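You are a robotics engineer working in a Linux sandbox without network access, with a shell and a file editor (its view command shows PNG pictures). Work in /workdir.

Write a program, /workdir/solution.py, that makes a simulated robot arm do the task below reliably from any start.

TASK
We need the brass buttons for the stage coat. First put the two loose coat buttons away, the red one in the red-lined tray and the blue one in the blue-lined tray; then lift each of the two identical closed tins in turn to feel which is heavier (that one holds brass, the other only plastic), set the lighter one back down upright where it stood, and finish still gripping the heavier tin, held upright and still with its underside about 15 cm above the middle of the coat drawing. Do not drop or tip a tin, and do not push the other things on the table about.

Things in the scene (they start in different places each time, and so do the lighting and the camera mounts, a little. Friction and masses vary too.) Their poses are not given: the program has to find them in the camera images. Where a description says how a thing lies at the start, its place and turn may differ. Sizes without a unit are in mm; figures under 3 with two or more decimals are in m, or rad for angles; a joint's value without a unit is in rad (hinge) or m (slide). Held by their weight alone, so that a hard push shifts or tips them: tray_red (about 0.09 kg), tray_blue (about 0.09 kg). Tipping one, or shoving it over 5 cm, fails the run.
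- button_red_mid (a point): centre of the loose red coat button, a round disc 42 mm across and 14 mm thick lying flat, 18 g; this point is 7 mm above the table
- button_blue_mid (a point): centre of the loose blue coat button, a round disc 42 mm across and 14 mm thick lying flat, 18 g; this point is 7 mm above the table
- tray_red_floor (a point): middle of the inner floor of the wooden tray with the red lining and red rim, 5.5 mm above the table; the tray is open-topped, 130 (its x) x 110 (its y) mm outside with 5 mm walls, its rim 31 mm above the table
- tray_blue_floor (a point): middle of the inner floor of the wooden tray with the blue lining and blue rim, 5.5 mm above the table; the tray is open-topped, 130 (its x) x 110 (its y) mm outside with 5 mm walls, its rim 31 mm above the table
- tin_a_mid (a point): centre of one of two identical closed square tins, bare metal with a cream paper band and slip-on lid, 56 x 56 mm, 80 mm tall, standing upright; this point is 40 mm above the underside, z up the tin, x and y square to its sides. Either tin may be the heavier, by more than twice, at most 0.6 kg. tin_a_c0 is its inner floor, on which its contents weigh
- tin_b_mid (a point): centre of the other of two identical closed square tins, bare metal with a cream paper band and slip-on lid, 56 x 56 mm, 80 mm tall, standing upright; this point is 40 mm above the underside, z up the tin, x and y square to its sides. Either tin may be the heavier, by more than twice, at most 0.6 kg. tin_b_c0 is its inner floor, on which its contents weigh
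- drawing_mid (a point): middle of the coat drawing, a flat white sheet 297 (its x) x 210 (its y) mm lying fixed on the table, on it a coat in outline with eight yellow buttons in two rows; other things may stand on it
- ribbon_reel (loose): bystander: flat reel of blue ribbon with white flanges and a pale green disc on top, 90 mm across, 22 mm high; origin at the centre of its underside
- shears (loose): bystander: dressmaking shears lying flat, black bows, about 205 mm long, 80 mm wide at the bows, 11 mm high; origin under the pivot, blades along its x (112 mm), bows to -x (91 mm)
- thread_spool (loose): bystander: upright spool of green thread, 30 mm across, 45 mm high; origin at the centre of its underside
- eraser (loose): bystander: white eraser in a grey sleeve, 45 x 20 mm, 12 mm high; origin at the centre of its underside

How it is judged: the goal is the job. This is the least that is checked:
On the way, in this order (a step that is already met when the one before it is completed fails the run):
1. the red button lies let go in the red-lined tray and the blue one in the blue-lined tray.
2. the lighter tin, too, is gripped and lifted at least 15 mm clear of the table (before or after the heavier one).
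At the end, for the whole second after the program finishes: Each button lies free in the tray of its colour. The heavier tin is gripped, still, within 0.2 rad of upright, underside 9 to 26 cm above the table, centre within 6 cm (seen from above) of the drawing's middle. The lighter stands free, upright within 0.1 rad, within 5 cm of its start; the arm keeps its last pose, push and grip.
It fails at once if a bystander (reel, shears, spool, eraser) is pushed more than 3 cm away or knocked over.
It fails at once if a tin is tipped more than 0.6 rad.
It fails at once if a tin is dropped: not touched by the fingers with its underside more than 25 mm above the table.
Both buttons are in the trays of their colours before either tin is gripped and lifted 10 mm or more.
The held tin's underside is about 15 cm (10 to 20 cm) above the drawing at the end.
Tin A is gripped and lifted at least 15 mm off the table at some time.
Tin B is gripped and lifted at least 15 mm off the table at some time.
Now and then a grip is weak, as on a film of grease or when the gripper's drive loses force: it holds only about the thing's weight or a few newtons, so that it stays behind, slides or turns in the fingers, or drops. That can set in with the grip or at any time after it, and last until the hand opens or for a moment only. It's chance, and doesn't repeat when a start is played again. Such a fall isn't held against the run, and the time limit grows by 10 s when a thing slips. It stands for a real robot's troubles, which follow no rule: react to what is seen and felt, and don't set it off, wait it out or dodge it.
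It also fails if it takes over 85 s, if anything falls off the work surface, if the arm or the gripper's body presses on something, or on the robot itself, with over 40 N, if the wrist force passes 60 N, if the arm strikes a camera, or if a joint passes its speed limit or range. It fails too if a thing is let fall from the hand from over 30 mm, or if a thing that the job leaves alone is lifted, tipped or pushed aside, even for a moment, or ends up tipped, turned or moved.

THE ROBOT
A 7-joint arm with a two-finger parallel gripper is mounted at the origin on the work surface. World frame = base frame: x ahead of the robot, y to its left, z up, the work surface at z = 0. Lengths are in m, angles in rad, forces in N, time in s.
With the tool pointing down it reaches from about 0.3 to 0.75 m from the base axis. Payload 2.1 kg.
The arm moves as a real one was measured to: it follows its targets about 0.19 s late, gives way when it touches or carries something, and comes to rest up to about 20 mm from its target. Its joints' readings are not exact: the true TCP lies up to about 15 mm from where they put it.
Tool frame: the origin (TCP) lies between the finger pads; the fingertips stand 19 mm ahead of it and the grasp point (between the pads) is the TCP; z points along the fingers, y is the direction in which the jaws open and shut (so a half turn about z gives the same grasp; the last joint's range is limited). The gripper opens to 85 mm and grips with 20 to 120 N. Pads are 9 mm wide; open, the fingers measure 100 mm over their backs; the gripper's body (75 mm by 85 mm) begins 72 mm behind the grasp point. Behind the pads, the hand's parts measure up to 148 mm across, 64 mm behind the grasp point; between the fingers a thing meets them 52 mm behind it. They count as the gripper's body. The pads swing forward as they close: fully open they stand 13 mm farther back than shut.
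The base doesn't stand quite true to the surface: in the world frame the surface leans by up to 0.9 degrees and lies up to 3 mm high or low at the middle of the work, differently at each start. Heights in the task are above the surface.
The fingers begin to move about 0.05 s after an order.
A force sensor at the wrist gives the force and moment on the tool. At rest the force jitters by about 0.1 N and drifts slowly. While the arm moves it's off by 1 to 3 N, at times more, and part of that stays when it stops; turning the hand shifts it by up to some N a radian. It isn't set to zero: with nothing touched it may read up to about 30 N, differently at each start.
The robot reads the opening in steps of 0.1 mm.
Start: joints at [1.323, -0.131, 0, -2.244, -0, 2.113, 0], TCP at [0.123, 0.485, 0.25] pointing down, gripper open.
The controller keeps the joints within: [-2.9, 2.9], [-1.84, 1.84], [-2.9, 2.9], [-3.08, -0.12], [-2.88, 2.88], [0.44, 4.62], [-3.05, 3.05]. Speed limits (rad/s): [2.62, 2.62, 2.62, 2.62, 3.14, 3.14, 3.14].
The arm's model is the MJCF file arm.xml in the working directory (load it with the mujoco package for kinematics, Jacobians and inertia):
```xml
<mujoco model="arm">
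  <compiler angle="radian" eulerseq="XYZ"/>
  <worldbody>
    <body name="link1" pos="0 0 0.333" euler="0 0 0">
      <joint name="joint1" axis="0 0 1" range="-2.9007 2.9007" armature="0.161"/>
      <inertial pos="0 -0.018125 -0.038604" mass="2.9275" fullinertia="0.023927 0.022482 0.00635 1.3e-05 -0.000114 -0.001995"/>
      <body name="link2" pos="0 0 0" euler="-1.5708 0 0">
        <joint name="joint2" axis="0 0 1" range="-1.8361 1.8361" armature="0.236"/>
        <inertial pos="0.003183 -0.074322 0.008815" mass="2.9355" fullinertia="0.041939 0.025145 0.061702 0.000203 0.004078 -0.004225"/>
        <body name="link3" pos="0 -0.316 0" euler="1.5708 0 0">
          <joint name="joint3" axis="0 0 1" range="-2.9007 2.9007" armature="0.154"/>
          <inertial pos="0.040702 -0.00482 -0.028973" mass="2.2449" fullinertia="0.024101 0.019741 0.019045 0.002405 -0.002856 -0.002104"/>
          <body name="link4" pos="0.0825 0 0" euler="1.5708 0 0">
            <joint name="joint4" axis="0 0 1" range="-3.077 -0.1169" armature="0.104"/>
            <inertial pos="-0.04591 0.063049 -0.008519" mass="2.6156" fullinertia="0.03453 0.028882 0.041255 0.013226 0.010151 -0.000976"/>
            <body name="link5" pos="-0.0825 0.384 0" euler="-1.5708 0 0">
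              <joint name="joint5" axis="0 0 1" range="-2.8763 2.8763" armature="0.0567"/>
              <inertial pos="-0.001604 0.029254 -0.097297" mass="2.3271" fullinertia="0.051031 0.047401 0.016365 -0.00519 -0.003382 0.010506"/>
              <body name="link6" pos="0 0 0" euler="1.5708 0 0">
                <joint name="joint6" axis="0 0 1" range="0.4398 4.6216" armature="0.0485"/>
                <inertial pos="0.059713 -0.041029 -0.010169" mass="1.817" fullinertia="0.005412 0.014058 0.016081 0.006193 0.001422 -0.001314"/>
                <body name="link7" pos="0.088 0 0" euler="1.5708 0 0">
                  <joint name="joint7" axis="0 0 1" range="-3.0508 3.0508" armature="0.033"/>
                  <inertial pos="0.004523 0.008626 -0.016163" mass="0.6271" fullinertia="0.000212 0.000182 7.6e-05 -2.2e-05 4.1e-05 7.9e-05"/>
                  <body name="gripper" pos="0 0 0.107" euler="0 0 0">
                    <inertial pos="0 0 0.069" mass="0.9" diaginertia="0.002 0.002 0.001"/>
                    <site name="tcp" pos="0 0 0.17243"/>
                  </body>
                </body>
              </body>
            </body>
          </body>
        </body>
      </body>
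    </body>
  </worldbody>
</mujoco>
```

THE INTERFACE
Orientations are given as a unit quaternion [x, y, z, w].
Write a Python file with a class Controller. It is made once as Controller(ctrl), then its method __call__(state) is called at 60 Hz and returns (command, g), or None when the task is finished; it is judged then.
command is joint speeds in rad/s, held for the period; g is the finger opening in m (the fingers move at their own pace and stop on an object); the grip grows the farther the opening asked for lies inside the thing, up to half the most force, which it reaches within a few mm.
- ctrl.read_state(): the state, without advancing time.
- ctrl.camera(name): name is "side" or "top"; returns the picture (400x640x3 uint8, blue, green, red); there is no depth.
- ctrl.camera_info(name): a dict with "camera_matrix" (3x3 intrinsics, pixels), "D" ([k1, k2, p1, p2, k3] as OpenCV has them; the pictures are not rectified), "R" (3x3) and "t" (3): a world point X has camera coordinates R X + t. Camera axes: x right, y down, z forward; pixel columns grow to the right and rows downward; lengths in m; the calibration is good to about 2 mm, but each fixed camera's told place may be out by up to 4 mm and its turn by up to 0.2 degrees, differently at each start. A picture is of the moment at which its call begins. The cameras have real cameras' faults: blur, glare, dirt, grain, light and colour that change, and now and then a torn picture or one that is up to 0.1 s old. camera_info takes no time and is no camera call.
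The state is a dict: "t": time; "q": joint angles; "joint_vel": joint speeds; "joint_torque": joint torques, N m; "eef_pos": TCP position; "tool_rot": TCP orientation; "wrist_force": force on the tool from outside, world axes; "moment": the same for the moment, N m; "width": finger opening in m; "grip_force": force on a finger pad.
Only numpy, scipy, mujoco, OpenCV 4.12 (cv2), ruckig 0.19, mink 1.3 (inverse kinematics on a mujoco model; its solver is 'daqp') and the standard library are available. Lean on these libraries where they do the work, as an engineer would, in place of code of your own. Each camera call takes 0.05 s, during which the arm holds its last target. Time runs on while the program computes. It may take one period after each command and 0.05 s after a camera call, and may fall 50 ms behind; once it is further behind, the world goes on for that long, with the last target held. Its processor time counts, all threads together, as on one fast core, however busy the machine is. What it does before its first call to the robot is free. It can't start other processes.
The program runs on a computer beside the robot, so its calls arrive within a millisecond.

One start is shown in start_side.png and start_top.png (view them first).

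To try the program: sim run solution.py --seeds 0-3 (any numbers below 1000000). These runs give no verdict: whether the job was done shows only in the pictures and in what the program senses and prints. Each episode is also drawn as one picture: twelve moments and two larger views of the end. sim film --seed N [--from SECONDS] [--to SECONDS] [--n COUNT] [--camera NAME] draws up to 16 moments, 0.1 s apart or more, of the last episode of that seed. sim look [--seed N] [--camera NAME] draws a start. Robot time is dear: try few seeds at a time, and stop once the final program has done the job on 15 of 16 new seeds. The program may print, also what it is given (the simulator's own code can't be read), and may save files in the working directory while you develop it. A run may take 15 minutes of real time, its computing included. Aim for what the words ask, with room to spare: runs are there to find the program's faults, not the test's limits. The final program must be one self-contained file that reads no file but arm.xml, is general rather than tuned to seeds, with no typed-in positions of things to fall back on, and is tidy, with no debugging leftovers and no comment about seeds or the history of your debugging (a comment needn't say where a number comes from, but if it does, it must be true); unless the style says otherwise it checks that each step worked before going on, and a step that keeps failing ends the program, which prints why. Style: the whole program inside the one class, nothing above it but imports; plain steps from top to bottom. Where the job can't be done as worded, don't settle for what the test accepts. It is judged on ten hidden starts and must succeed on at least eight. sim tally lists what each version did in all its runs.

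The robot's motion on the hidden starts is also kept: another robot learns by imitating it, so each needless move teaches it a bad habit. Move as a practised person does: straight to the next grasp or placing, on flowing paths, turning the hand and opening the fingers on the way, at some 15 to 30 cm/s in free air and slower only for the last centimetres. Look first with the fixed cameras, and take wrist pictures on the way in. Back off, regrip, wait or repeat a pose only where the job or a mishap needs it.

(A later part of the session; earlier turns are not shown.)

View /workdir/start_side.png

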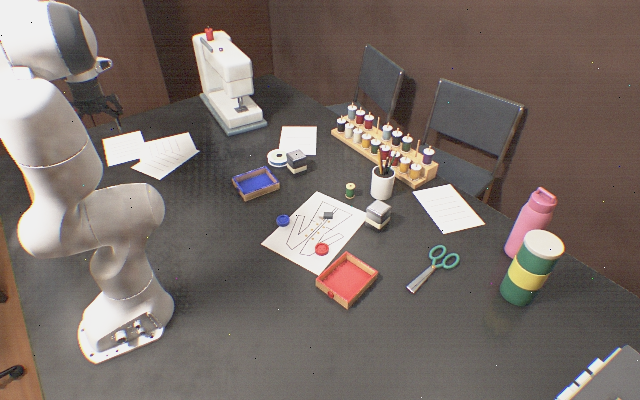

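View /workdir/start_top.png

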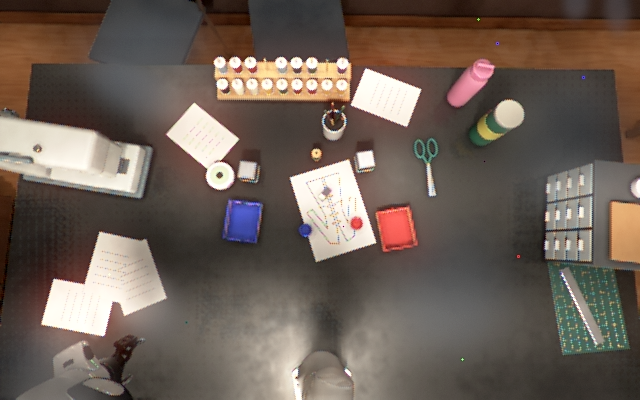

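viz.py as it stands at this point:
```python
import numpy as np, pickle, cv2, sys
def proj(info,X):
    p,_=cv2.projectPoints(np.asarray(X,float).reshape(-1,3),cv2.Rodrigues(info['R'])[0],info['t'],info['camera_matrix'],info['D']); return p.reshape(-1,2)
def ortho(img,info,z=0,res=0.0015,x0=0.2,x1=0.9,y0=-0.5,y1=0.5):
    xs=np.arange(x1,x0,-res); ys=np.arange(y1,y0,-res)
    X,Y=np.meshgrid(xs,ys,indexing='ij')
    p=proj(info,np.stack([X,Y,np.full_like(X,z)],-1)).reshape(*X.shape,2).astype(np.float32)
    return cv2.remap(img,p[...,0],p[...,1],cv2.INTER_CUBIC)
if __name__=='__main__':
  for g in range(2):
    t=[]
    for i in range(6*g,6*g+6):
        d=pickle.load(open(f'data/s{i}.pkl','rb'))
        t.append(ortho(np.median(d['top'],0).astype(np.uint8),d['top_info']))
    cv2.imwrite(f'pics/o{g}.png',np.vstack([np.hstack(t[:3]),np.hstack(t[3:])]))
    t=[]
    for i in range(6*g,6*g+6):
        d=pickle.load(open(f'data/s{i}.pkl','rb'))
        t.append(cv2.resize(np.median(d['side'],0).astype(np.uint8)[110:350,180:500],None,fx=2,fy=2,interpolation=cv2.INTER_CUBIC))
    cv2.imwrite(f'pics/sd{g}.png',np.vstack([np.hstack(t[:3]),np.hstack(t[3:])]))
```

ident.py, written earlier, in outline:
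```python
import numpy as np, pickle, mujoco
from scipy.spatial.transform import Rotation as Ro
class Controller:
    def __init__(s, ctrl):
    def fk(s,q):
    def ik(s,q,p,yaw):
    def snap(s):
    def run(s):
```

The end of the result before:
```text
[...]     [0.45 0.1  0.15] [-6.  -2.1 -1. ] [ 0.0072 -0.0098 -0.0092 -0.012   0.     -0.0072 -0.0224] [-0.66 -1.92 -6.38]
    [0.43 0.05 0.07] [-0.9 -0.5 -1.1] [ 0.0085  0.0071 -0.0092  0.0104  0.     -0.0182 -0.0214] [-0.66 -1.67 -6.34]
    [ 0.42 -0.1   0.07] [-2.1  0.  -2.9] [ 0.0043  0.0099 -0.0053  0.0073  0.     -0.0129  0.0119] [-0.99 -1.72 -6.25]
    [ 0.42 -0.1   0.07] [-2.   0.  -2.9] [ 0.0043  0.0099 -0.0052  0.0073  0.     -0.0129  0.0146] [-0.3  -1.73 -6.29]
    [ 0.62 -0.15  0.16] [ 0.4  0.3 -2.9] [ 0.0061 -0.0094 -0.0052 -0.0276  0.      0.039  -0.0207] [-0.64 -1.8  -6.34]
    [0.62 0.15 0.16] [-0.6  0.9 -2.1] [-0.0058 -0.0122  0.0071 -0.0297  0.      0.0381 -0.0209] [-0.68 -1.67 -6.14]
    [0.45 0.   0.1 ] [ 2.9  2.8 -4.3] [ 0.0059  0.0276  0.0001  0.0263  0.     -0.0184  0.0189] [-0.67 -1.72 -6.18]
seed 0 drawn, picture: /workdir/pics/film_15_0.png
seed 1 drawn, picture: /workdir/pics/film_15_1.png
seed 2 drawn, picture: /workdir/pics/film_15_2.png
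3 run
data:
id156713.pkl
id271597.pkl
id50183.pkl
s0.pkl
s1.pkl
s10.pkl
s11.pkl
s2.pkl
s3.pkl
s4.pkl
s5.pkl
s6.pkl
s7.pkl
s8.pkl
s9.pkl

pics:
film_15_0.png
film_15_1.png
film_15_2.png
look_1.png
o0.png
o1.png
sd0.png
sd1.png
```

```bash
cd /workdir; cat > v2.py <<'E'
import numpy as np, pickle, cv2, sys
from viz import proj
from scipy.spatial.transform import Rotation as Ro
for cam in ('side','top'):
  rows=[]
  for k in (156713,50183,271597):
    log,pics,info=pickle.load(open(f'data/id{k}.pkl','rb'))
    t=[]
    for p in [pics[i] for i in (0,2,3,4,5,7)]:
        st=p['st']; R=Ro.from_quat(st['tool_rot']).as_matrix()
        c=proj(info[cam],st['eef_pos']-R[:,2]*.06)[0].astype(int)
        im=cv2.getRectSubPix(np.mean(p[cam],0).astype(np.uint8),(111,131),tuple(map(float,c)))
        im=(255*(im/255.)**0.7).astype(np.uint8)
        im=cv2.resize(im,None,fx=3,fy=3,interpolation=cv2.INTER_CUBIC)
        for X in ([0,0,0],[0,st['width']/2,.006],[0,-st['width']/2,.006],[0,0,-.072],[0,0,-.172]):
            u=(proj(info[cam],st['eef_pos']+R@X)[0]-c+[55,65]+.5)*3
            cv2.circle(im,tuple(u.astype(int)),2,(0,255,0),-1)
        t.append(im)
    rows.append(np.hstack(t))
  cv2.imwrite(f'pics/g_{cam}.png',np.vstack(rows))
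E
python v2.py; python -c "import matplotlib"
```

View /workdir/pics/g_side.png

View /workdir/pics/g_top.png

View /workdir/pics/film_15_0.png

```text
Traceback (most recent call last):
  File "<string>", line 1, in <module>
    import matplotlib
ModuleNotFoundError: No module named 'matplotlib'
```

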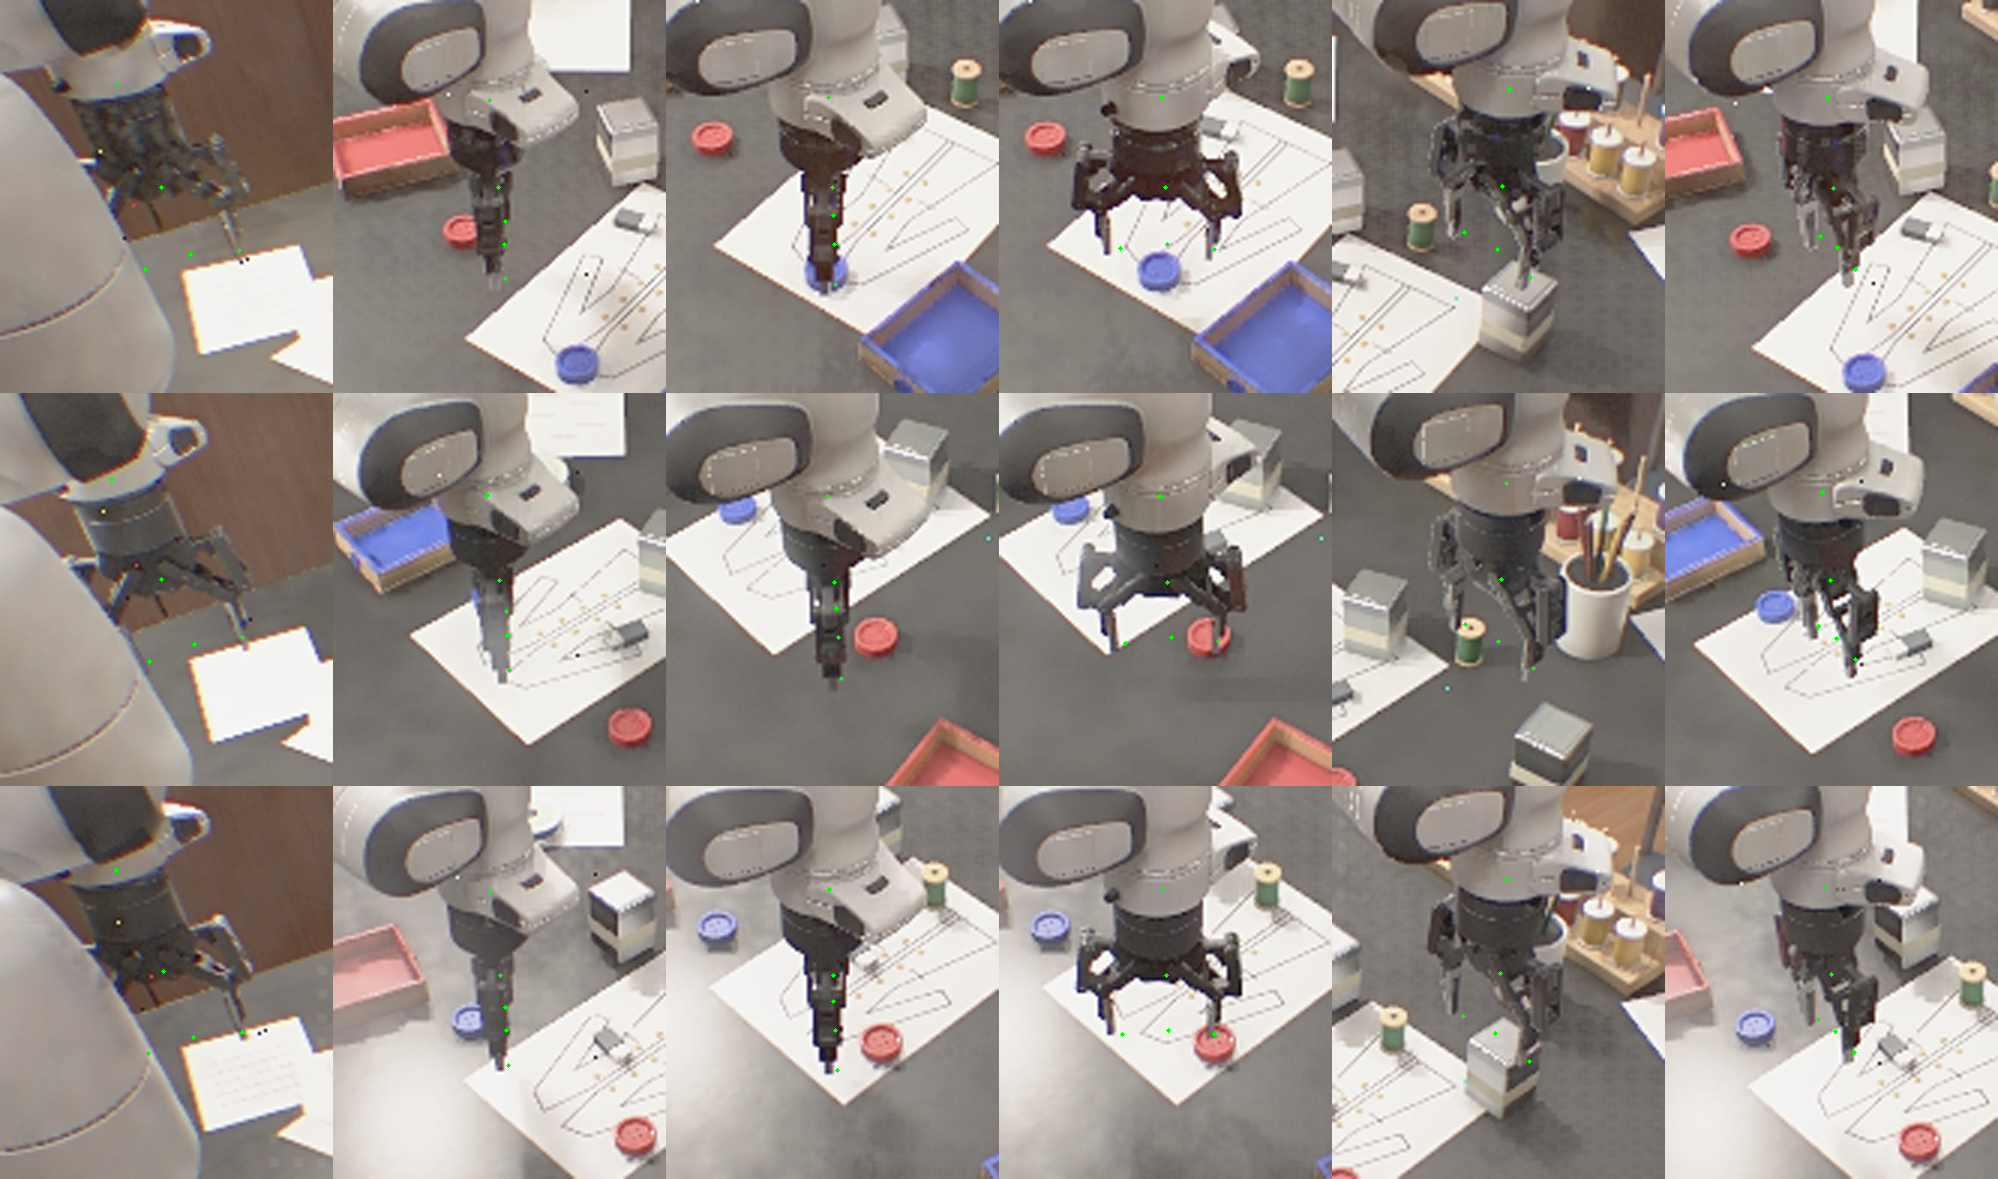

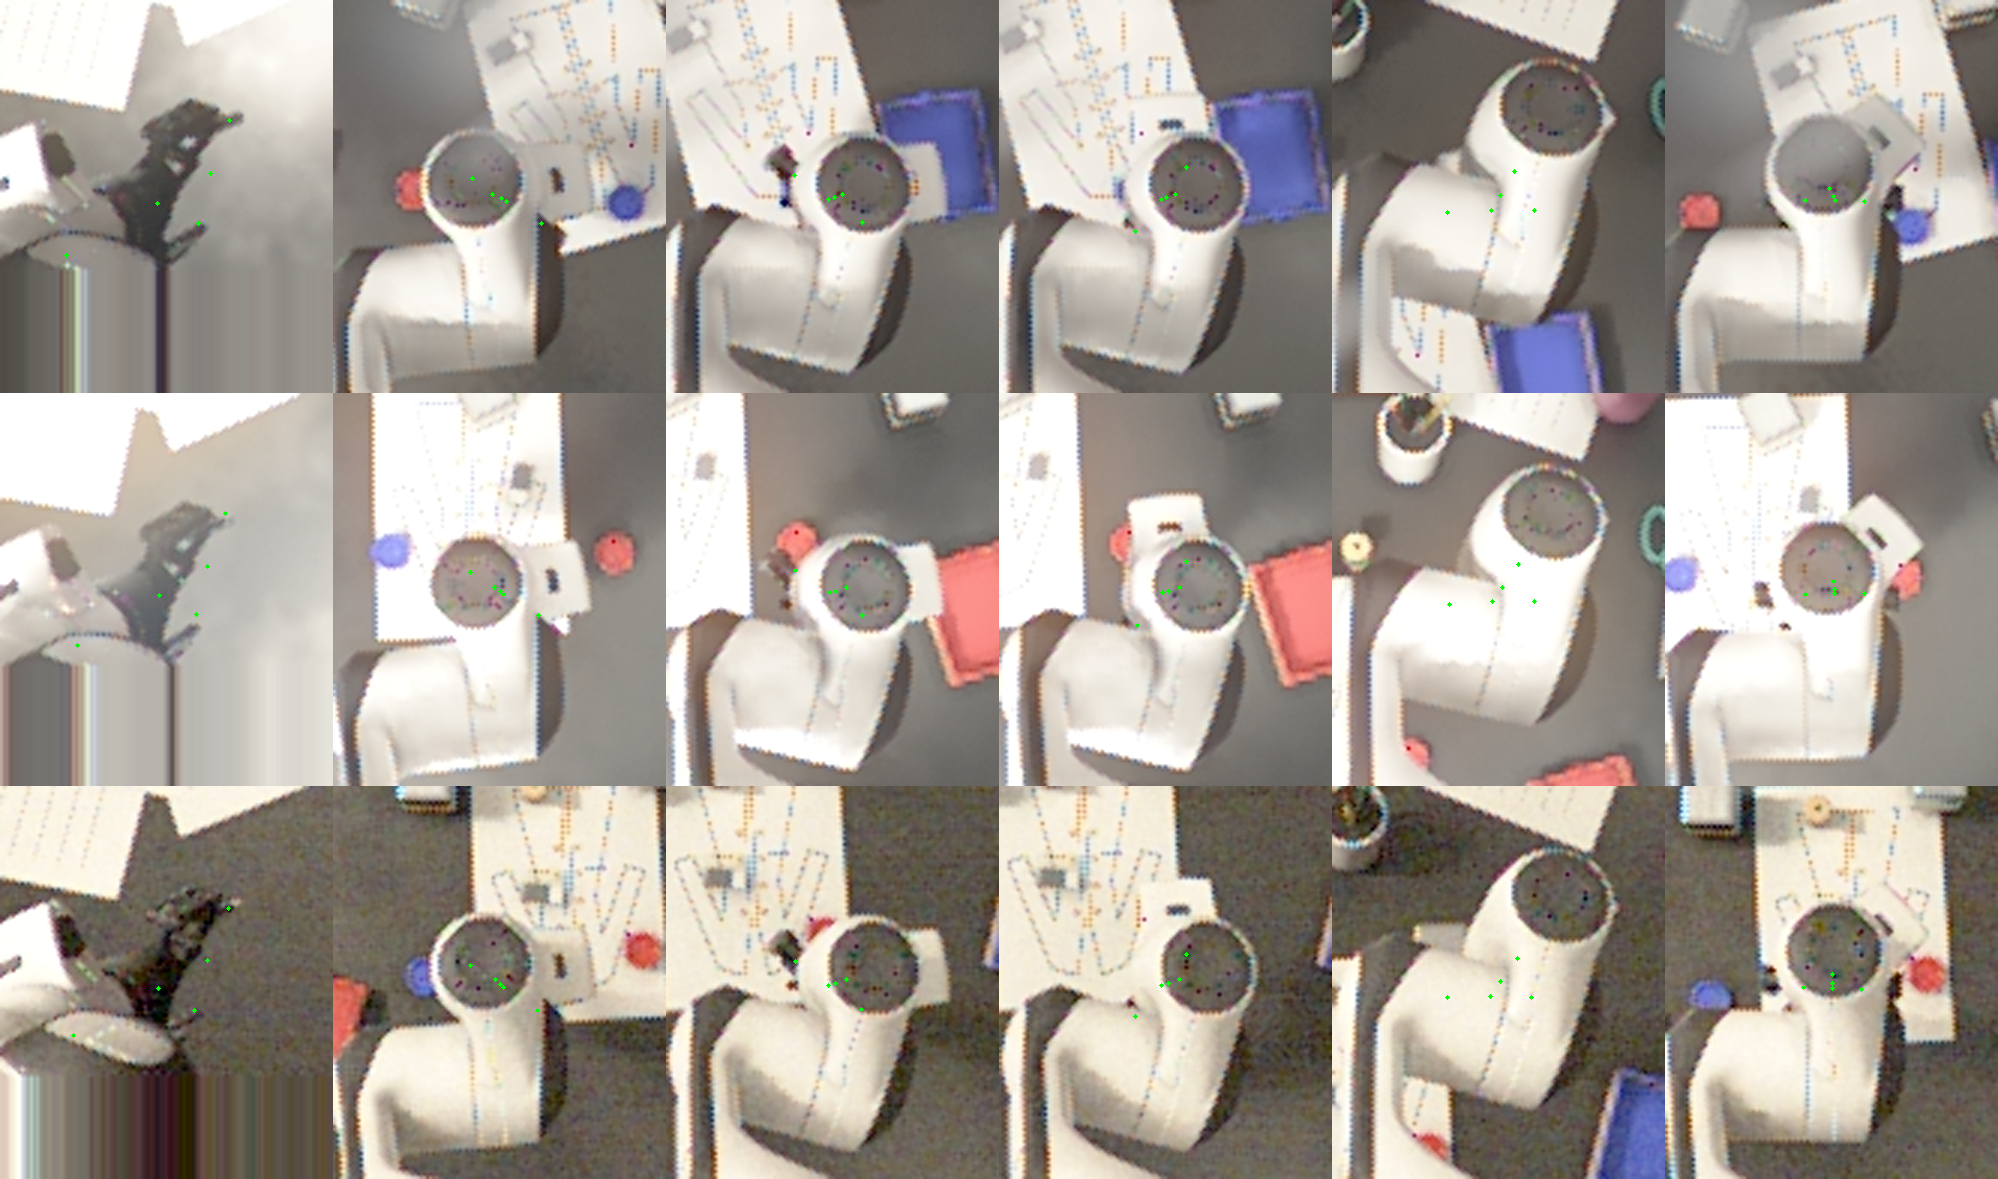

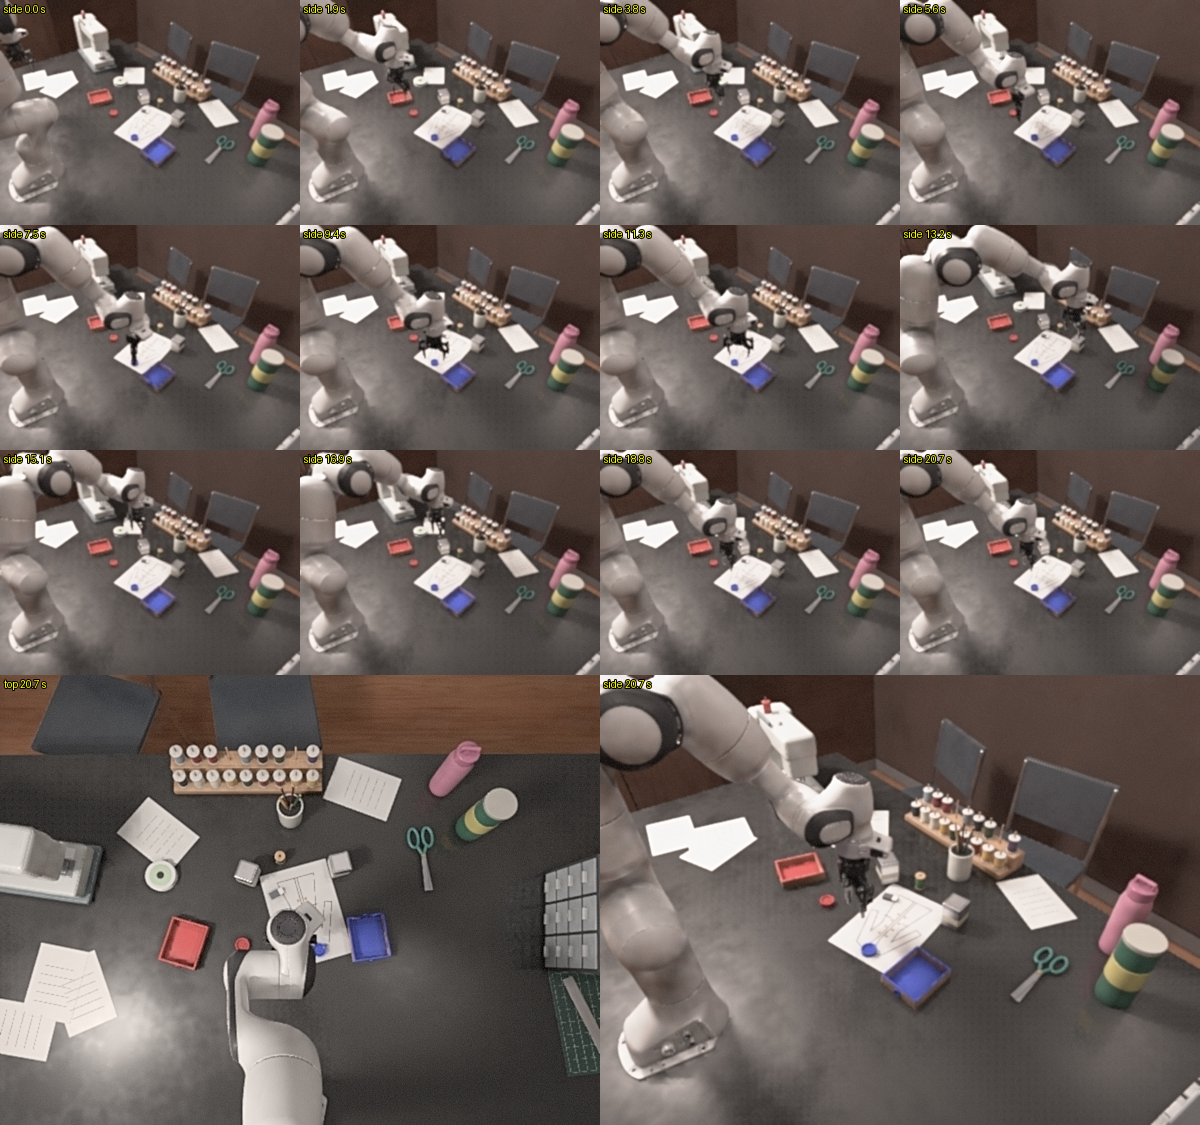

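```bash
cd /workdir; cat > fit.py <<'E'
import numpy as np, pickle, mujoco
np.set_printoptions(precision=3,suppress=True,linewidth=160)
log,pics,info=pickle.load(open('data/id156713.pkl','rb'))
m=mujoco.MjModel.from_xml_path('arm.xml'); d=mujoco.MjData(m)
t=np.array([l[0]['t'] for l in log]); q=np.array([l[0]['q'] for l in log]); v=np.array([l[0]['joint_vel'] for l in log]); tau=np.array([l[0]['joint_torque'] for l in log]); qt=np.array([l[1] for l in log]); P=np.array([l[2] for l in log]); E=np.array([l[0]['eef_pos'] for l in log]); F=np.array([l[0]['wrist_force'] for l in log])
for i in range(0,330,8): print(round(t[i],2), (P[i]*1e3).round(0), ((E[i]-P[i])*1e3).round(1), q[i]-qt[i], F[i].round(1))
a=np.gradient(v,axis=0)*60
for dl in range(0,8):
  A=[];b=[];W=[]
  for i in range(10,len(t)-2):
    d.qpos[:]=q[i]; d.qvel[:]=v[i]; d.qacc[:]=a[i]; mujoco.mj_inverse(m,d)
    dyn=d.qfrc_inverse.copy(); d.qvel[:]=0; d.qacc[:]=0; mujoco.mj_inverse(m,d); g=d.qfrc_inverse.copy()
    J=np.zeros((6,7)); mujoco.mj_jacSite(m,d,J[:3],J[3:],0)
    e=qt[i-dl]-q[i]
    r=np.c_[np.diag(e),np.diag(-v[i]),J[:3].T@J[:3]@e,J[3:].T@J[3:]@e,-J[:3].T@J[:3]@v[i],-J[3:].T@J[3:]@v[i],np.diag(-np.sign(v[i]))]
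    k=abs(v[i])>0.02
    A.append(r[k]); b.append((dyn-g)[k])
  A=np.vstack(A); b=np.concatenate(b)
  y=A[:,14]*400; B=np.delete(A,14,1)
  x=np.linalg.lstsq(np.c_[A],b,rcond=None)[0]; print(dl,np.std(A@x-b),np.std(b),x)
E
python fit.py
```

```bash
cd /workdir; cat > v3.py <<'E'
import numpy as np, pickle, cv2
from viz import proj
# rough lid positions read off the rectified views, only for zooming
L=[[(238,155),(428,135)],[(286,155),(475,163)],[(235,153),(410,127)],[(212,175),(438,174)],[(238,151),(438,126)],[(246,133),(442,142)],[(170,148),(455,204)],[(230,142),(440,197)],[(235,182),(472,174)],[(250,129),(381,141)],[(271,175),(438,126)],[(228,182),(458,173)]]
T=[]
for i in range(12):
    d=pickle.load(open(f'data/s{i}.pkl','rb')); I=d['top_info']; C=-I['R'].T@I['t']
    for u,v in L[i]:
        X=np.array([.9-v*.0015,.5-u*.0015,0]); X=C+(X-C)*(C[2]-.08)/C[2]; X[2]=.04
        c=proj(d['side_info'],X)[0]
        T.append(cv2.resize(cv2.getRectSubPix(np.mean(d['side'],0).astype(np.uint8),(50,50),tuple(map(float,c))),None,fx=6,fy=6,interpolation=cv2.INTER_CUBIC))
        print(i,X.round(3))
cv2.imwrite('pics/t.png',np.vstack([np.hstack(T[k:k+6]) for k in range(0,24,6)]))
E
python v3.py
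```

View /workdir/pics/t.png

```text
0.0 [123. 485. 249.] [-0.  0.  0.] [ 0.     0.002  0.     0.003  0.    -0.004 -0.   ] [ 2.3  4.4 -7.4]
0.33 [124. 484. 248.] [-0.9  1.1  0.3] [ 0.002  0.005 -0.     0.007  0.    -0.005 -0.001] [ 2.3  4.5 -7.4]
0.47 [128. 478. 247.] [-5.7  6.7  1.7] [ 0.015  0.016 -0.     0.023 -0.    -0.01  -0.009] [ 2.2  4.4 -7.2]
0.6 [139. 465. 244.] [-15.4  18.3   4.1] [ 0.04   0.039 -0.     0.056  0.    -0.021 -0.024] [ 1.2  4.7 -7.1]
0.73 [157. 445. 238.] [-25.7  32.6   5.3] [ 0.071  0.074 -0.     0.098 -0.    -0.038 -0.041] [ 0.5  4.6 -7.2]
0.87 [181. 416. 231.] [-34.4  47.1   6.2] [ 0.104  0.107 -0.     0.135 -0.    -0.052 -0.053] [ 1.3  4.6 -8.1]
1.0 [211. 381. 222.] [-41.1  59.8   8.2] [ 0.138  0.123 -0.     0.155 -0.    -0.06  -0.058] [ 2.2  5.6 -8.4]
1.13 [245. 341. 212.] [-45.8  68.5  10.9] [ 0.172  0.117 -0.002  0.153 -0.    -0.066 -0.056] [ 3.   6.1 -7.6]
1.27 [282. 298. 201.] [-48.2  72.2  13.3] [ 0.198  0.088 -0.004  0.129 -0.    -0.07  -0.052] [ 1.8  5.2 -7.5]
1.4 [319. 254. 190.] [-48.6  71.2  14.8] [ 0.211  0.043 -0.007  0.089 -0.    -0.072 -0.049] [ 3.   6.6 -8.1]
1.53 [354. 213. 179.] [-47.4  66.   15.1] [ 0.204 -0.007 -0.009  0.042  0.    -0.07  -0.051] [ 2.3  5.1 -8.2]
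1.67 [385. 176. 170.] [-45.1  57.   15.8] [ 0.18  -0.054 -0.009 -0.003  0.    -0.064 -0.057] [ 4.8  2.1 -7.1]
1.8 [411. 146. 162.] [-41.3  45.7  16.6] [ 0.145 -0.088 -0.009 -0.039 -0.    -0.054 -0.062] [ 2.8  4.2 -7.4]
1.93 [430. 124. 156.] [-37.2  32.5  13.2] [ 0.107 -0.099 -0.009 -0.065  0.    -0.034 -0.062] [ 5.2  2.7 -6.9]
2.07 [442. 109. 152.] [-30.3  20.1   9. ] [ 0.07  -0.087 -0.009 -0.067  0.    -0.019 -0.057] [ 4.1  1.8 -8. ]
2.2 [448. 102. 151.] [-21.1   9.3   5.1] [ 0.04  -0.06  -0.009 -0.051 -0.    -0.012 -0.047] [ 2.8  2.  -7.3]
2.33 [450. 100. 150.] [-12.5   1.3   1.5] [ 0.018 -0.033 -0.009 -0.031  0.    -0.008 -0.037] [ 4.3  3.6 -7.4]
2.47 [450. 100. 150.] [-7.8 -2.2 -0.8] [ 0.008 -0.015 -0.009 -0.017 -0.    -0.007 -0.029] [ 3.9  3.  -7.5]
2.6 [450. 100. 150.] [-6.4 -2.1 -1.3] [ 0.007 -0.01  -0.009 -0.013  0.    -0.007 -0.025] [ 3.6  2.9 -7.4]
2.73 [450. 100. 150.] [-6.1 -2.1 -1.1] [ 0.007 -0.01  -0.009 -0.012  0.    -0.007 -0.023] [ 3.6  3.1 -7.6]
2.87 [450. 100. 150.] [-6.  -2.1 -1.1] [ 0.007 -0.01  -0.009 -0.012  0.    -0.007 -0.023] [ 3.4  3.  -7.4]
3.0 [450. 100. 150.] [-6.  -2.1 -1.1] [ 0.007 -0.01  -0.009 -0.012  0.    -0.007 -0.022] [ 3.6  2.8 -7.5]
3.13 [450. 100. 150.] [-6.  -2.1 -1.1] [ 0.007 -0.01  -0.009 -0.012  0.    -0.007 -0.022] [ 3.5  3.2 -7.6]
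3.27 [450. 100. 150.] [-6.  -2.1 -1.1] [ 0.007 -0.01  -0.009 -0.012  0.    -0.007 -0.022] [ 3.7  3.1 -7.4]
3.4 [450. 100. 150.] [-6.  -2.1 -1.1] [ 0.007 -0.01  -0.009 -0.012  0.    -0.007 -0.022] [ 3.6  3.1 -7.5]
3.73 [449.  99. 148.] [-5.5 -0.7  1.1] [ 0.01  -0.012 -0.009 -0.008  0.    -0.013 -0.036] [ 3.6  3.1 -7.5]
3.87 [447.  93. 139.] [-3.2  5.  10.2] [ 0.021 -0.021 -0.009  0.011  0.    -0.041 -0.085] [ 3.6  3.2 -7.4]
4.0 [443.  83. 122.] [ 2.  13.7 24.5] [ 0.038 -0.035 -0.009  0.04   0.    -0.083 -0.147] [ 2.9  4.  -6.9]
4.13 [438.  70. 103.] [ 6.9 19.4 34.1] [ 0.049 -0.048 -0.009  0.057  0.    -0.11  -0.189] [ 3.9  0.7 -6.8]
4.27 [434.  59.  85.] [ 7.8 18.8 33.3] [ 0.048 -0.053 -0.009  0.052  0.    -0.109 -0.191] [ 4.1  1.6 -6.3]
4.4 [431.  52.  74.] [ 5.3 13.1 23.5] [ 0.037 -0.041 -0.009  0.035  0.    -0.083 -0.151] [ 2.2  2.8 -7.5]
4.53 [430.  50.  70.] [ 1.5  5.4 10.1] [ 0.021 -0.018 -0.009  0.018  0.    -0.047 -0.089] [ 3.7  2.9 -8.7]
4.67 [430.  50.  70.] [-0.9  0.4  0.9] [ 0.01   0.002 -0.009  0.011  0.    -0.023 -0.045] [ 3.2  1.  -8.5]
4.8 [430.  50.  70.] [-1.1 -0.5 -1.1] [ 0.009  0.007 -0.009  0.01   0.    -0.019 -0.028] [ 3.2  2.2 -7.8]
4.93 [430.  50.  70.] [-0.9 -0.5 -1.1] [ 0.009  0.007 -0.009  0.01   0.    -0.018 -0.023] [ 3.5  2.4 -7.3]
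5.07 [430.  50.  70.] [-0.9 -0.5 -1.1] [ 0.009  0.007 -0.009  0.01   0.    -0.018 -0.022] [ 3.3  2.1 -7.5]
5.2 [430.  50.  70.] [-0.9 -0.5 -1.1] [ 0.009  0.007 -0.009  0.01   0.    -0.018 -0.022] [ 3.2  2.1 -7.6]
5.33 [430.  50.  70.] [-0.9 -0.5 -1.1] [ 0.008  0.007 -0.009  0.01   0.    -0.018 -0.021] [ 3.3  2.1 -7.3]
5.47 [430.  50.  70.] [-0.9 -0.5 -1.1] [ 0.009  0.007 -0.009  0.01   0.    -0.018 -0.021] [ 3.3  2.2 -7.4]
5.6 [430.  50.  70.] [-0.9 -0.5 -1.1] [ 0.009  0.007 -0.009  0.01   0.    -0.018 -0.021] [ 3.2  1.9 -7.5]
5.93 [430.  46.  70.] [-0.6  3.5 -1.1] [ 0.018  0.009 -0.009  0.013  0.    -0.019 -0.012] [ 3.3  2.3 -7.5]
6.07 [429.  29.  70.] [ 0.6 20.1 -1.1] [ 0.056  0.015 -0.009  0.021  0.    -0.021  0.027] [ 3.2  3.1 -7.1]
0 0.24949844837701726 0.7325499566675465 [ 30.278  20.73   47.67    4.022  -0.     16.439   1.73    6.182   4.049  -4.748   2.09    0.      2.401   0.291 123.43    0.556  19.17    0.165   0.583
   0.571   0.488   0.193   0.      0.374   0.048]
1 0.2507566630974281 0.7325499566675465 [ 36.499  21.409  48.161   5.612   0.     18.391   1.957   6.849   4.035 -10.49    2.457   0.      2.482   0.299 135.534   0.989  19.299   0.246   0.619
   0.569   0.6     0.24    0.      0.413   0.06 ]
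2 0.25457180125223805 0.7325499566675465 [ 44.286  21.85   48.573   7.652   0.     20.625   2.366   7.575   3.943 -16.749   2.881   0.      2.541   0.324 149.793   1.595  19.343   0.348   0.667
   0.564   0.725   0.298   0.      0.459   0.079]
3 0.2621186772857916 0.7325499566675465 [ 53.971  21.9    48.665  10.223   0.     23.132   3.149   8.329   3.748 -23.568   3.36    0.      2.557   0.386 166.918   2.437  19.299   0.476   0.727
   0.555   0.864   0.368   0.      0.513   0.11 ]
4 0.2752954813592803 0.7325499566675465 [ 65.814  21.369  48.007  13.355  -0.     25.848   4.59    9.05    3.425 -30.983   3.872   0.      2.503   0.5   187.847   3.573  19.151   0.627   0.801
   0.542   1.017   0.451   0.      0.576   0.16 ]
5 0.296992549054961 0.7325499566675465 [ 79.763  20.126  46.202  16.847  -0.     28.734   6.411   9.621   2.973 -38.644   4.357   0.      2.361   0.608 213.758   4.853  18.888   0.762   0.888
   0.521   1.175   0.546   0.      0.642   0.22 ]
6 0.330519298694572 0.7325499566675465 [ 94.881  18.39   44.305  19.846   0.     32.055   5.474   9.847   2.463 -45.058   4.665   0.      2.163   0.414 245.842   5.433  18.512   0.734   0.984
   0.489   1.306   0.644   0.      0.703   0.211]
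7 0.37723222473642226 0.7325499566675465 [108.645  16.396  43.949  20.883   0.     35.5     0.014   9.471   1.962 -51.162   4.599   0.      1.873  -0.073 281.828   5.066  17.597   0.533   1.069
   0.448   1.432   0.713   0.      0.746   0.092]
```

```text
0 [0.65  0.132 0.04 ]
0 [ 0.678 -0.134  0.04 ]
1 [0.65  0.066 0.04 ]
1 [ 0.639 -0.199  0.04 ]
2 [0.653 0.138 0.04 ]
2 [ 0.689 -0.107  0.04 ]
3 [0.622 0.169 0.04 ]
3 [ 0.623 -0.147  0.04 ]
4 [0.656 0.133 0.04 ]
4 [ 0.691 -0.148  0.04 ]
5 [0.681 0.122 0.04 ]
5 [ 0.668 -0.153  0.04 ]
6 [0.662 0.227 0.04 ]
6 [ 0.584 -0.172  0.04 ]
7 [0.667 0.143 0.04 ]
7 [ 0.59  -0.151  0.04 ]
8 [0.614 0.138 0.04 ]
8 [ 0.625 -0.194  0.04 ]
9 [0.687 0.117 0.04 ]
9 [ 0.67  -0.067  0.04 ]
10 [0.625 0.086 0.04 ]
10 [ 0.693 -0.148  0.04 ]
11 [0.612 0.147 0.04 ]
11 [ 0.624 -0.175  0.04 ]
```

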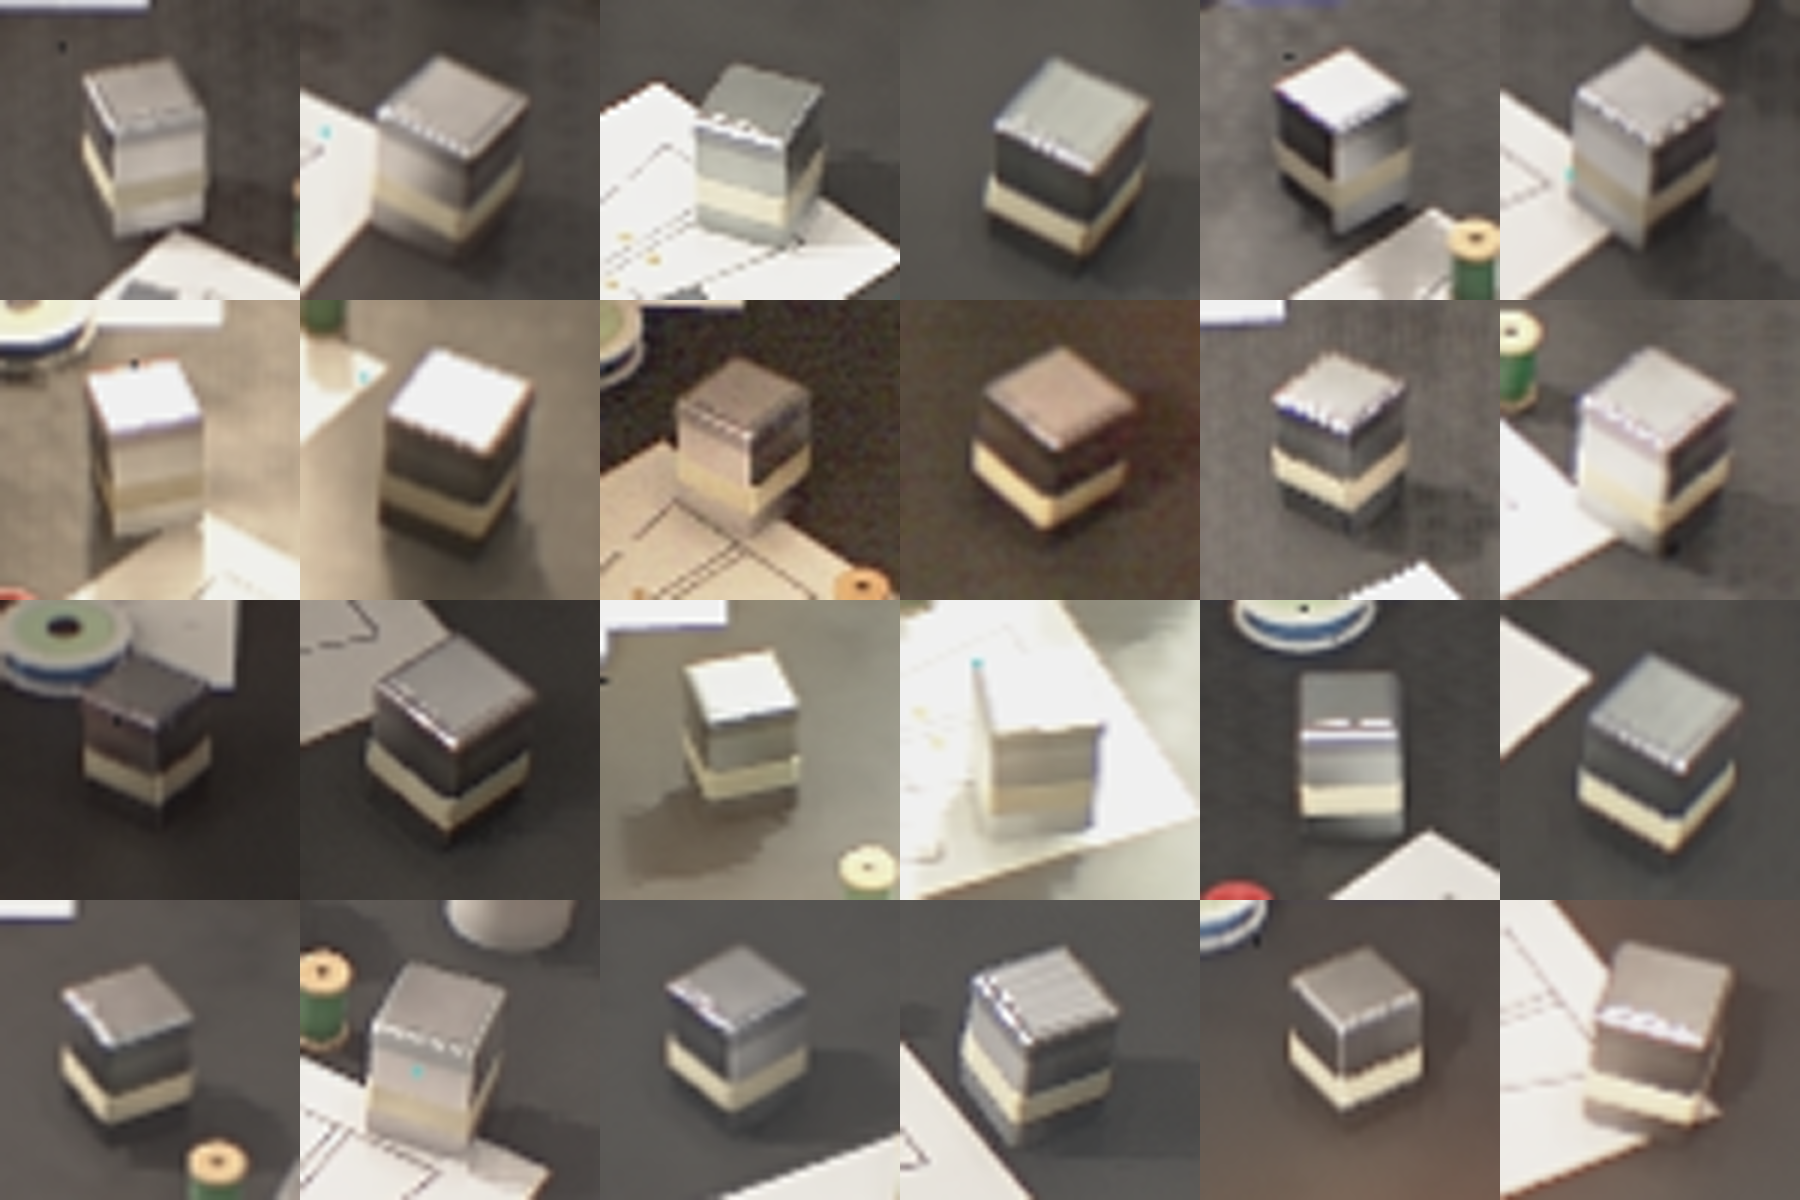

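```bash
cd /workdir; cat > fit2.py <<'E'
import numpy as np, pickle, mujoco
from scipy.optimize import least_squares
np.set_printoptions(precision=3,suppress=True,linewidth=160)
class Arm:
    def __init__(s,x,q0,dl=1):
        s.m=m=mujoco.MjModel.from_xml_path('arm.xml'); s.d=mujoco.MjData(m); m.opt.timestep=1/240; m.opt.integrator=3
        s.kq=x[:7]; m.dof_damping[:]=x[7:14]; m.dof_frictionloss[:]=x[14:21]; s.kx=np.repeat(x[21:23],3); s.kd=np.repeat(x[23:25],3)
        m.dof_solimp[:,:2]=.9999; m.opt.gravity[:]=0
        s.d.qpos[:]=q0; s.buf=[q0.copy()]*dl; s.J=np.zeros((6,7)); mujoco.mj_forward(m,s.d); s.f=np.zeros(3)
    def step(s,qt):
        s.buf.append(qt.copy()); qt=s.buf.pop(0); d=s.d; J=s.J
        mujoco.mj_jacSite(s.m,d,J[:3],J[3:],0)
        for k in range(4):
            e=qt-d.qpos
            d.qfrc_applied[:]=s.kq*e+J.T@(s.kx*(J@e)-s.kd*(J@d.qvel))+d.qfrc_bias+J[:3].T@s.f
            mujoco.mj_step(s.m,d)
if __name__=='__main__':
  log,pics,info=pickle.load(open('data/id156713.pkl','rb'))
  def res(z,dl):
    a=Arm(np.exp(z),log[0][0]['q'],dl); r=[]; t=log[0][0]['t']; last=log[0][1]
    for st,qt,_ in log:
        r.append(a.d.qpos-st['q']); a.step(qt)
    return np.r_[np.ravel(r[::3]),(z-z0)*.003]
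  z0=np.log([40,30,50,25,35,25,10,4,6,5,5,3,2,1,.6,.6,.6,.6,.4,.4,.3,400,15,37,2])
  for dl in (0,2):
    r=least_squares(res,z0,args=(dl,),diff_step=1e-2,max_nfev=12); print(dl,np.std(res(z0,dl)),np.std(r.fun),np.exp(r.x)); np.save(f'data/arm{dl}.npy',np.exp(r.x))
E
time python fit2.py
```

```text
0 0.022497806703510634 0.00438321667514808 [ 38.821  26.618  86.783   7.781 312.955  20.87    1.927   7.982   5.649   5.558   3.139   6.467   2.875   0.331   0.696   0.59    0.72    0.434   0.828
   0.478   0.053 119.731   0.482  15.286   0.13 ]
2 0.01558798547511214 0.004250920011272808 [ 58.812  29.916  81.449  16.453 699.404  23.973   3.103   9.927   5.499  17.693   5.015   7.626   2.226   0.438   0.848   0.727   0.655   0.572   0.004
   0.639   0.088 146.566   1.163  15.707   0.255]

real	0m44.717s
user	0m50.040s
sys	0m0.180s
```

```bash
cd /workdir; cat > tune.py <<'E'
import numpy as np, mujoco
from fit2 import Arm
from ident import Controller
c=Controller(None)
def trial(x,dl,lag,kp,ki,kd,la):
    q=np.array([1.323,-.131,0,-2.244,0,2.113,0]); a=Arm(x,q,dl); p,_=c.fk(q); yaw=1.323; I=np.zeros(7); vp=np.zeros(7); qt=q.copy(); out=[]; mx=0; vm=0
    for P,Y,T in [((0.45,0.1,0.06),0,2.4),((0.45,.1,0.015),0,.8),((0.42,-0.25,0.07),-.6,1.6),((0.66,0.15,0.13),0.5,2),((0.66,0.15,0.05),0.5,.9),((0.66,0.15,0.075),0.5,.6)]:
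        P=np.array(P); n=int(T*60)
        for i in range(n+20):
            u=min(1,(i+1)/n); u=u**3*(10-15*u+6*u*u)
            e=q-a.d.qpos; ev=vp-a.d.qvel; mx=max(mx,np.linalg.norm(c.fk(q)[0]-c.fk(a.d.qpos)[0]))
            qn=c.ik(q,p+(P-p)*u,yaw+(Y-yaw)*u); v=(qn-q)*60; q=qn; ac=(v-vp)*60; vp=v
            I+=ki*e/60; t=q+lag*v+la*ac+kp*e+kd*ev+I; vm=max(vm,abs(t-qt).max()*60); qt=t; a.step(t)
            if i in(n,n+19): out.append(np.linalg.norm(c.fk(a.d.qpos)[0]-P)*1e3)
        p,yaw=P,Y
    return round(mx*1e3,1),np.round(out,1),round(vm,2)
for dl in (0,2):
  x=np.load(f'data/arm{dl}.npy')
  for g in [(.19,0,0,0,0),(.19,1,3,0,0),(.19,1,3,0,.015),(.19,2,6,0,.015),(.19,2,6,.1,.015),(.19,3,10,.15,.015),(.19,3,5,.15,0.015),(.19,3,10,.15,0),(.19,5,15,.3,.015)]:
    print(dl,g,*trial(x,dl+1,*g))
E
python tune.py
```

```text
0 (0.19, 0, 0, 0, 0) 30.1 [ 7.9  6.5 10.2  9.  17.4  4.9 10.3  5.6 17.7 11.7  5.3  7. ] 1.06
0 (0.19, 1, 3, 0, 0) 26.5 [ 3.9  4.3 15.2  6.1  3.9  5.3  7.3  6.4 24.6 12.8  3.1  4.5] 1.08
0 (0.19, 1, 3, 0, 0.015) 17.6 [ 1.7  2.2  9.9  4.1  2.6  3.8  5.4  5.  15.3  9.   4.4  2.9] 1.03
0 (0.19, 2, 6, 0, 0.015) 15.4 [ 1.1  0.9  3.4  3.   3.4  2.1  4.   3.2  3.6  6.8 11.6  7.3] 1.02
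0 (0.19, 2, 6, 0.1, 0.015) 10.7 [1.1 1.2 3.7 2.2 2.2 2.6 3.7 3.2 5.1 4.5 5.9 0.9] 0.98
0 (0.19, 3, 10, 0.15, 0.015) 7.8 [1.  0.9 1.5 1.6 2.  1.8 2.8 2.  0.7 2.7 5.2 2.1] 0.98
0 (0.19, 3, 5, 0.15, 0.015) 6.4 [0.4 0.4 1.8 1.1 0.6 0.9 2.3 2.3 2.3 1.6 4.5 0.9] 0.98
0 (0.19, 3, 10, 0.15, 0) 11.7 [1.8 1.9 3.2 2.  2.8 2.7 3.8 2.9 2.2 3.7 8.  3.9] 1.0
0 (0.19, 5, 15, 0.3, 0.015) 1508.0 [339.1 804.6 452.9 828.2 799.7 799.7 857.7 857.7 917.7 917.7 898.6 898.6] 653542261.08
2 (0.19, 0, 0, 0, 0) 28.8 [ 7.8  6.5 11.3  8.7 17.   4.7 10.4  5.8 20.4 10.5  5.4  7.4] 1.06
2 (0.19, 1, 3, 0, 0) 833.7 [  3.    3.9  19.1   9.4 218.2 334.5 569.6 755.4 219.3 216.3 143.6 567.9] 242.19
2 (0.19, 1, 3, 0, 0.015) 928.2 [  2.6   2.9  13.   15.4 296.9 727.8 188.5 480.4 259.6 404.5 197.4 126.1] 239.42
2 (0.19, 2, 6, 0, 0.015) 1354.2 [ 760.4  596.5  668.3 1015.9  799.7  799.7  857.7  857.7  917.7  917.7  898.6  898.6] 17177439.81
2 (0.19, 2, 6, 0.1, 0.015) 1472.5 [ 996.7  788.2  903.6 1472.5  799.7  799.7  857.7  857.7  917.7  917.7  898.6  898.6] 254694591.11
2 (0.19, 3, 10, 0.15, 0.015) 1429.9 [788.2 644.8 427.8 828.2 799.7 799.7 857.7 857.7 917.7 917.7 898.6 898.6] 378348534.76
2 (0.19, 3, 5, 0.15, 0.015) 1526.7 [ 788.2  788.2  828.2  828.2  799.7  799.7  857.7  857.7  917.7 1048.3  898.6  359.3] 263066272.53
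2 (0.19, 3, 10, 0.15, 0) 1384.8 [788.2 788.2 549.4 381.3 799.7 799.7 857.7 857.7 917.7 917.7 898.6 898.6] 388622159.75
2 (0.19, 5, 15, 0.3, 0.015) 1352.1 [788.2 788.2 828.2 828.2 799.7 799.7 857.7 857.7 917.7 917.7 898.6 898.6] 636128562.68
WARNING: Nan, Inf or huge value in QACC at DOF 0. The simulation is unstable. Time = 1.7375.

WARNING: Nan, Inf or huge value in QACC at DOF 0. The simulation is unstable. Time = 1.2083.

WARNING: Nan, Inf or huge value in QACC at DOF 0. The simulation is unstable. Time = 0.4833.

WARNING: Nan, Inf or huge value in QACC at DOF 0. The simulation is unstable. Time = 0.4125.

WARNING: Nan, Inf or huge value in QACC at DOF 3. The simulation is unstable. Time = 0.4125.

WARNING: Nan, Inf or huge value in QACC at DOF 0. The simulation is unstable. Time = 0.4958.

WARNING: Nan, Inf or huge value in QACC at DOF 1. The simulation is unstable. Time = 0.3417.
```

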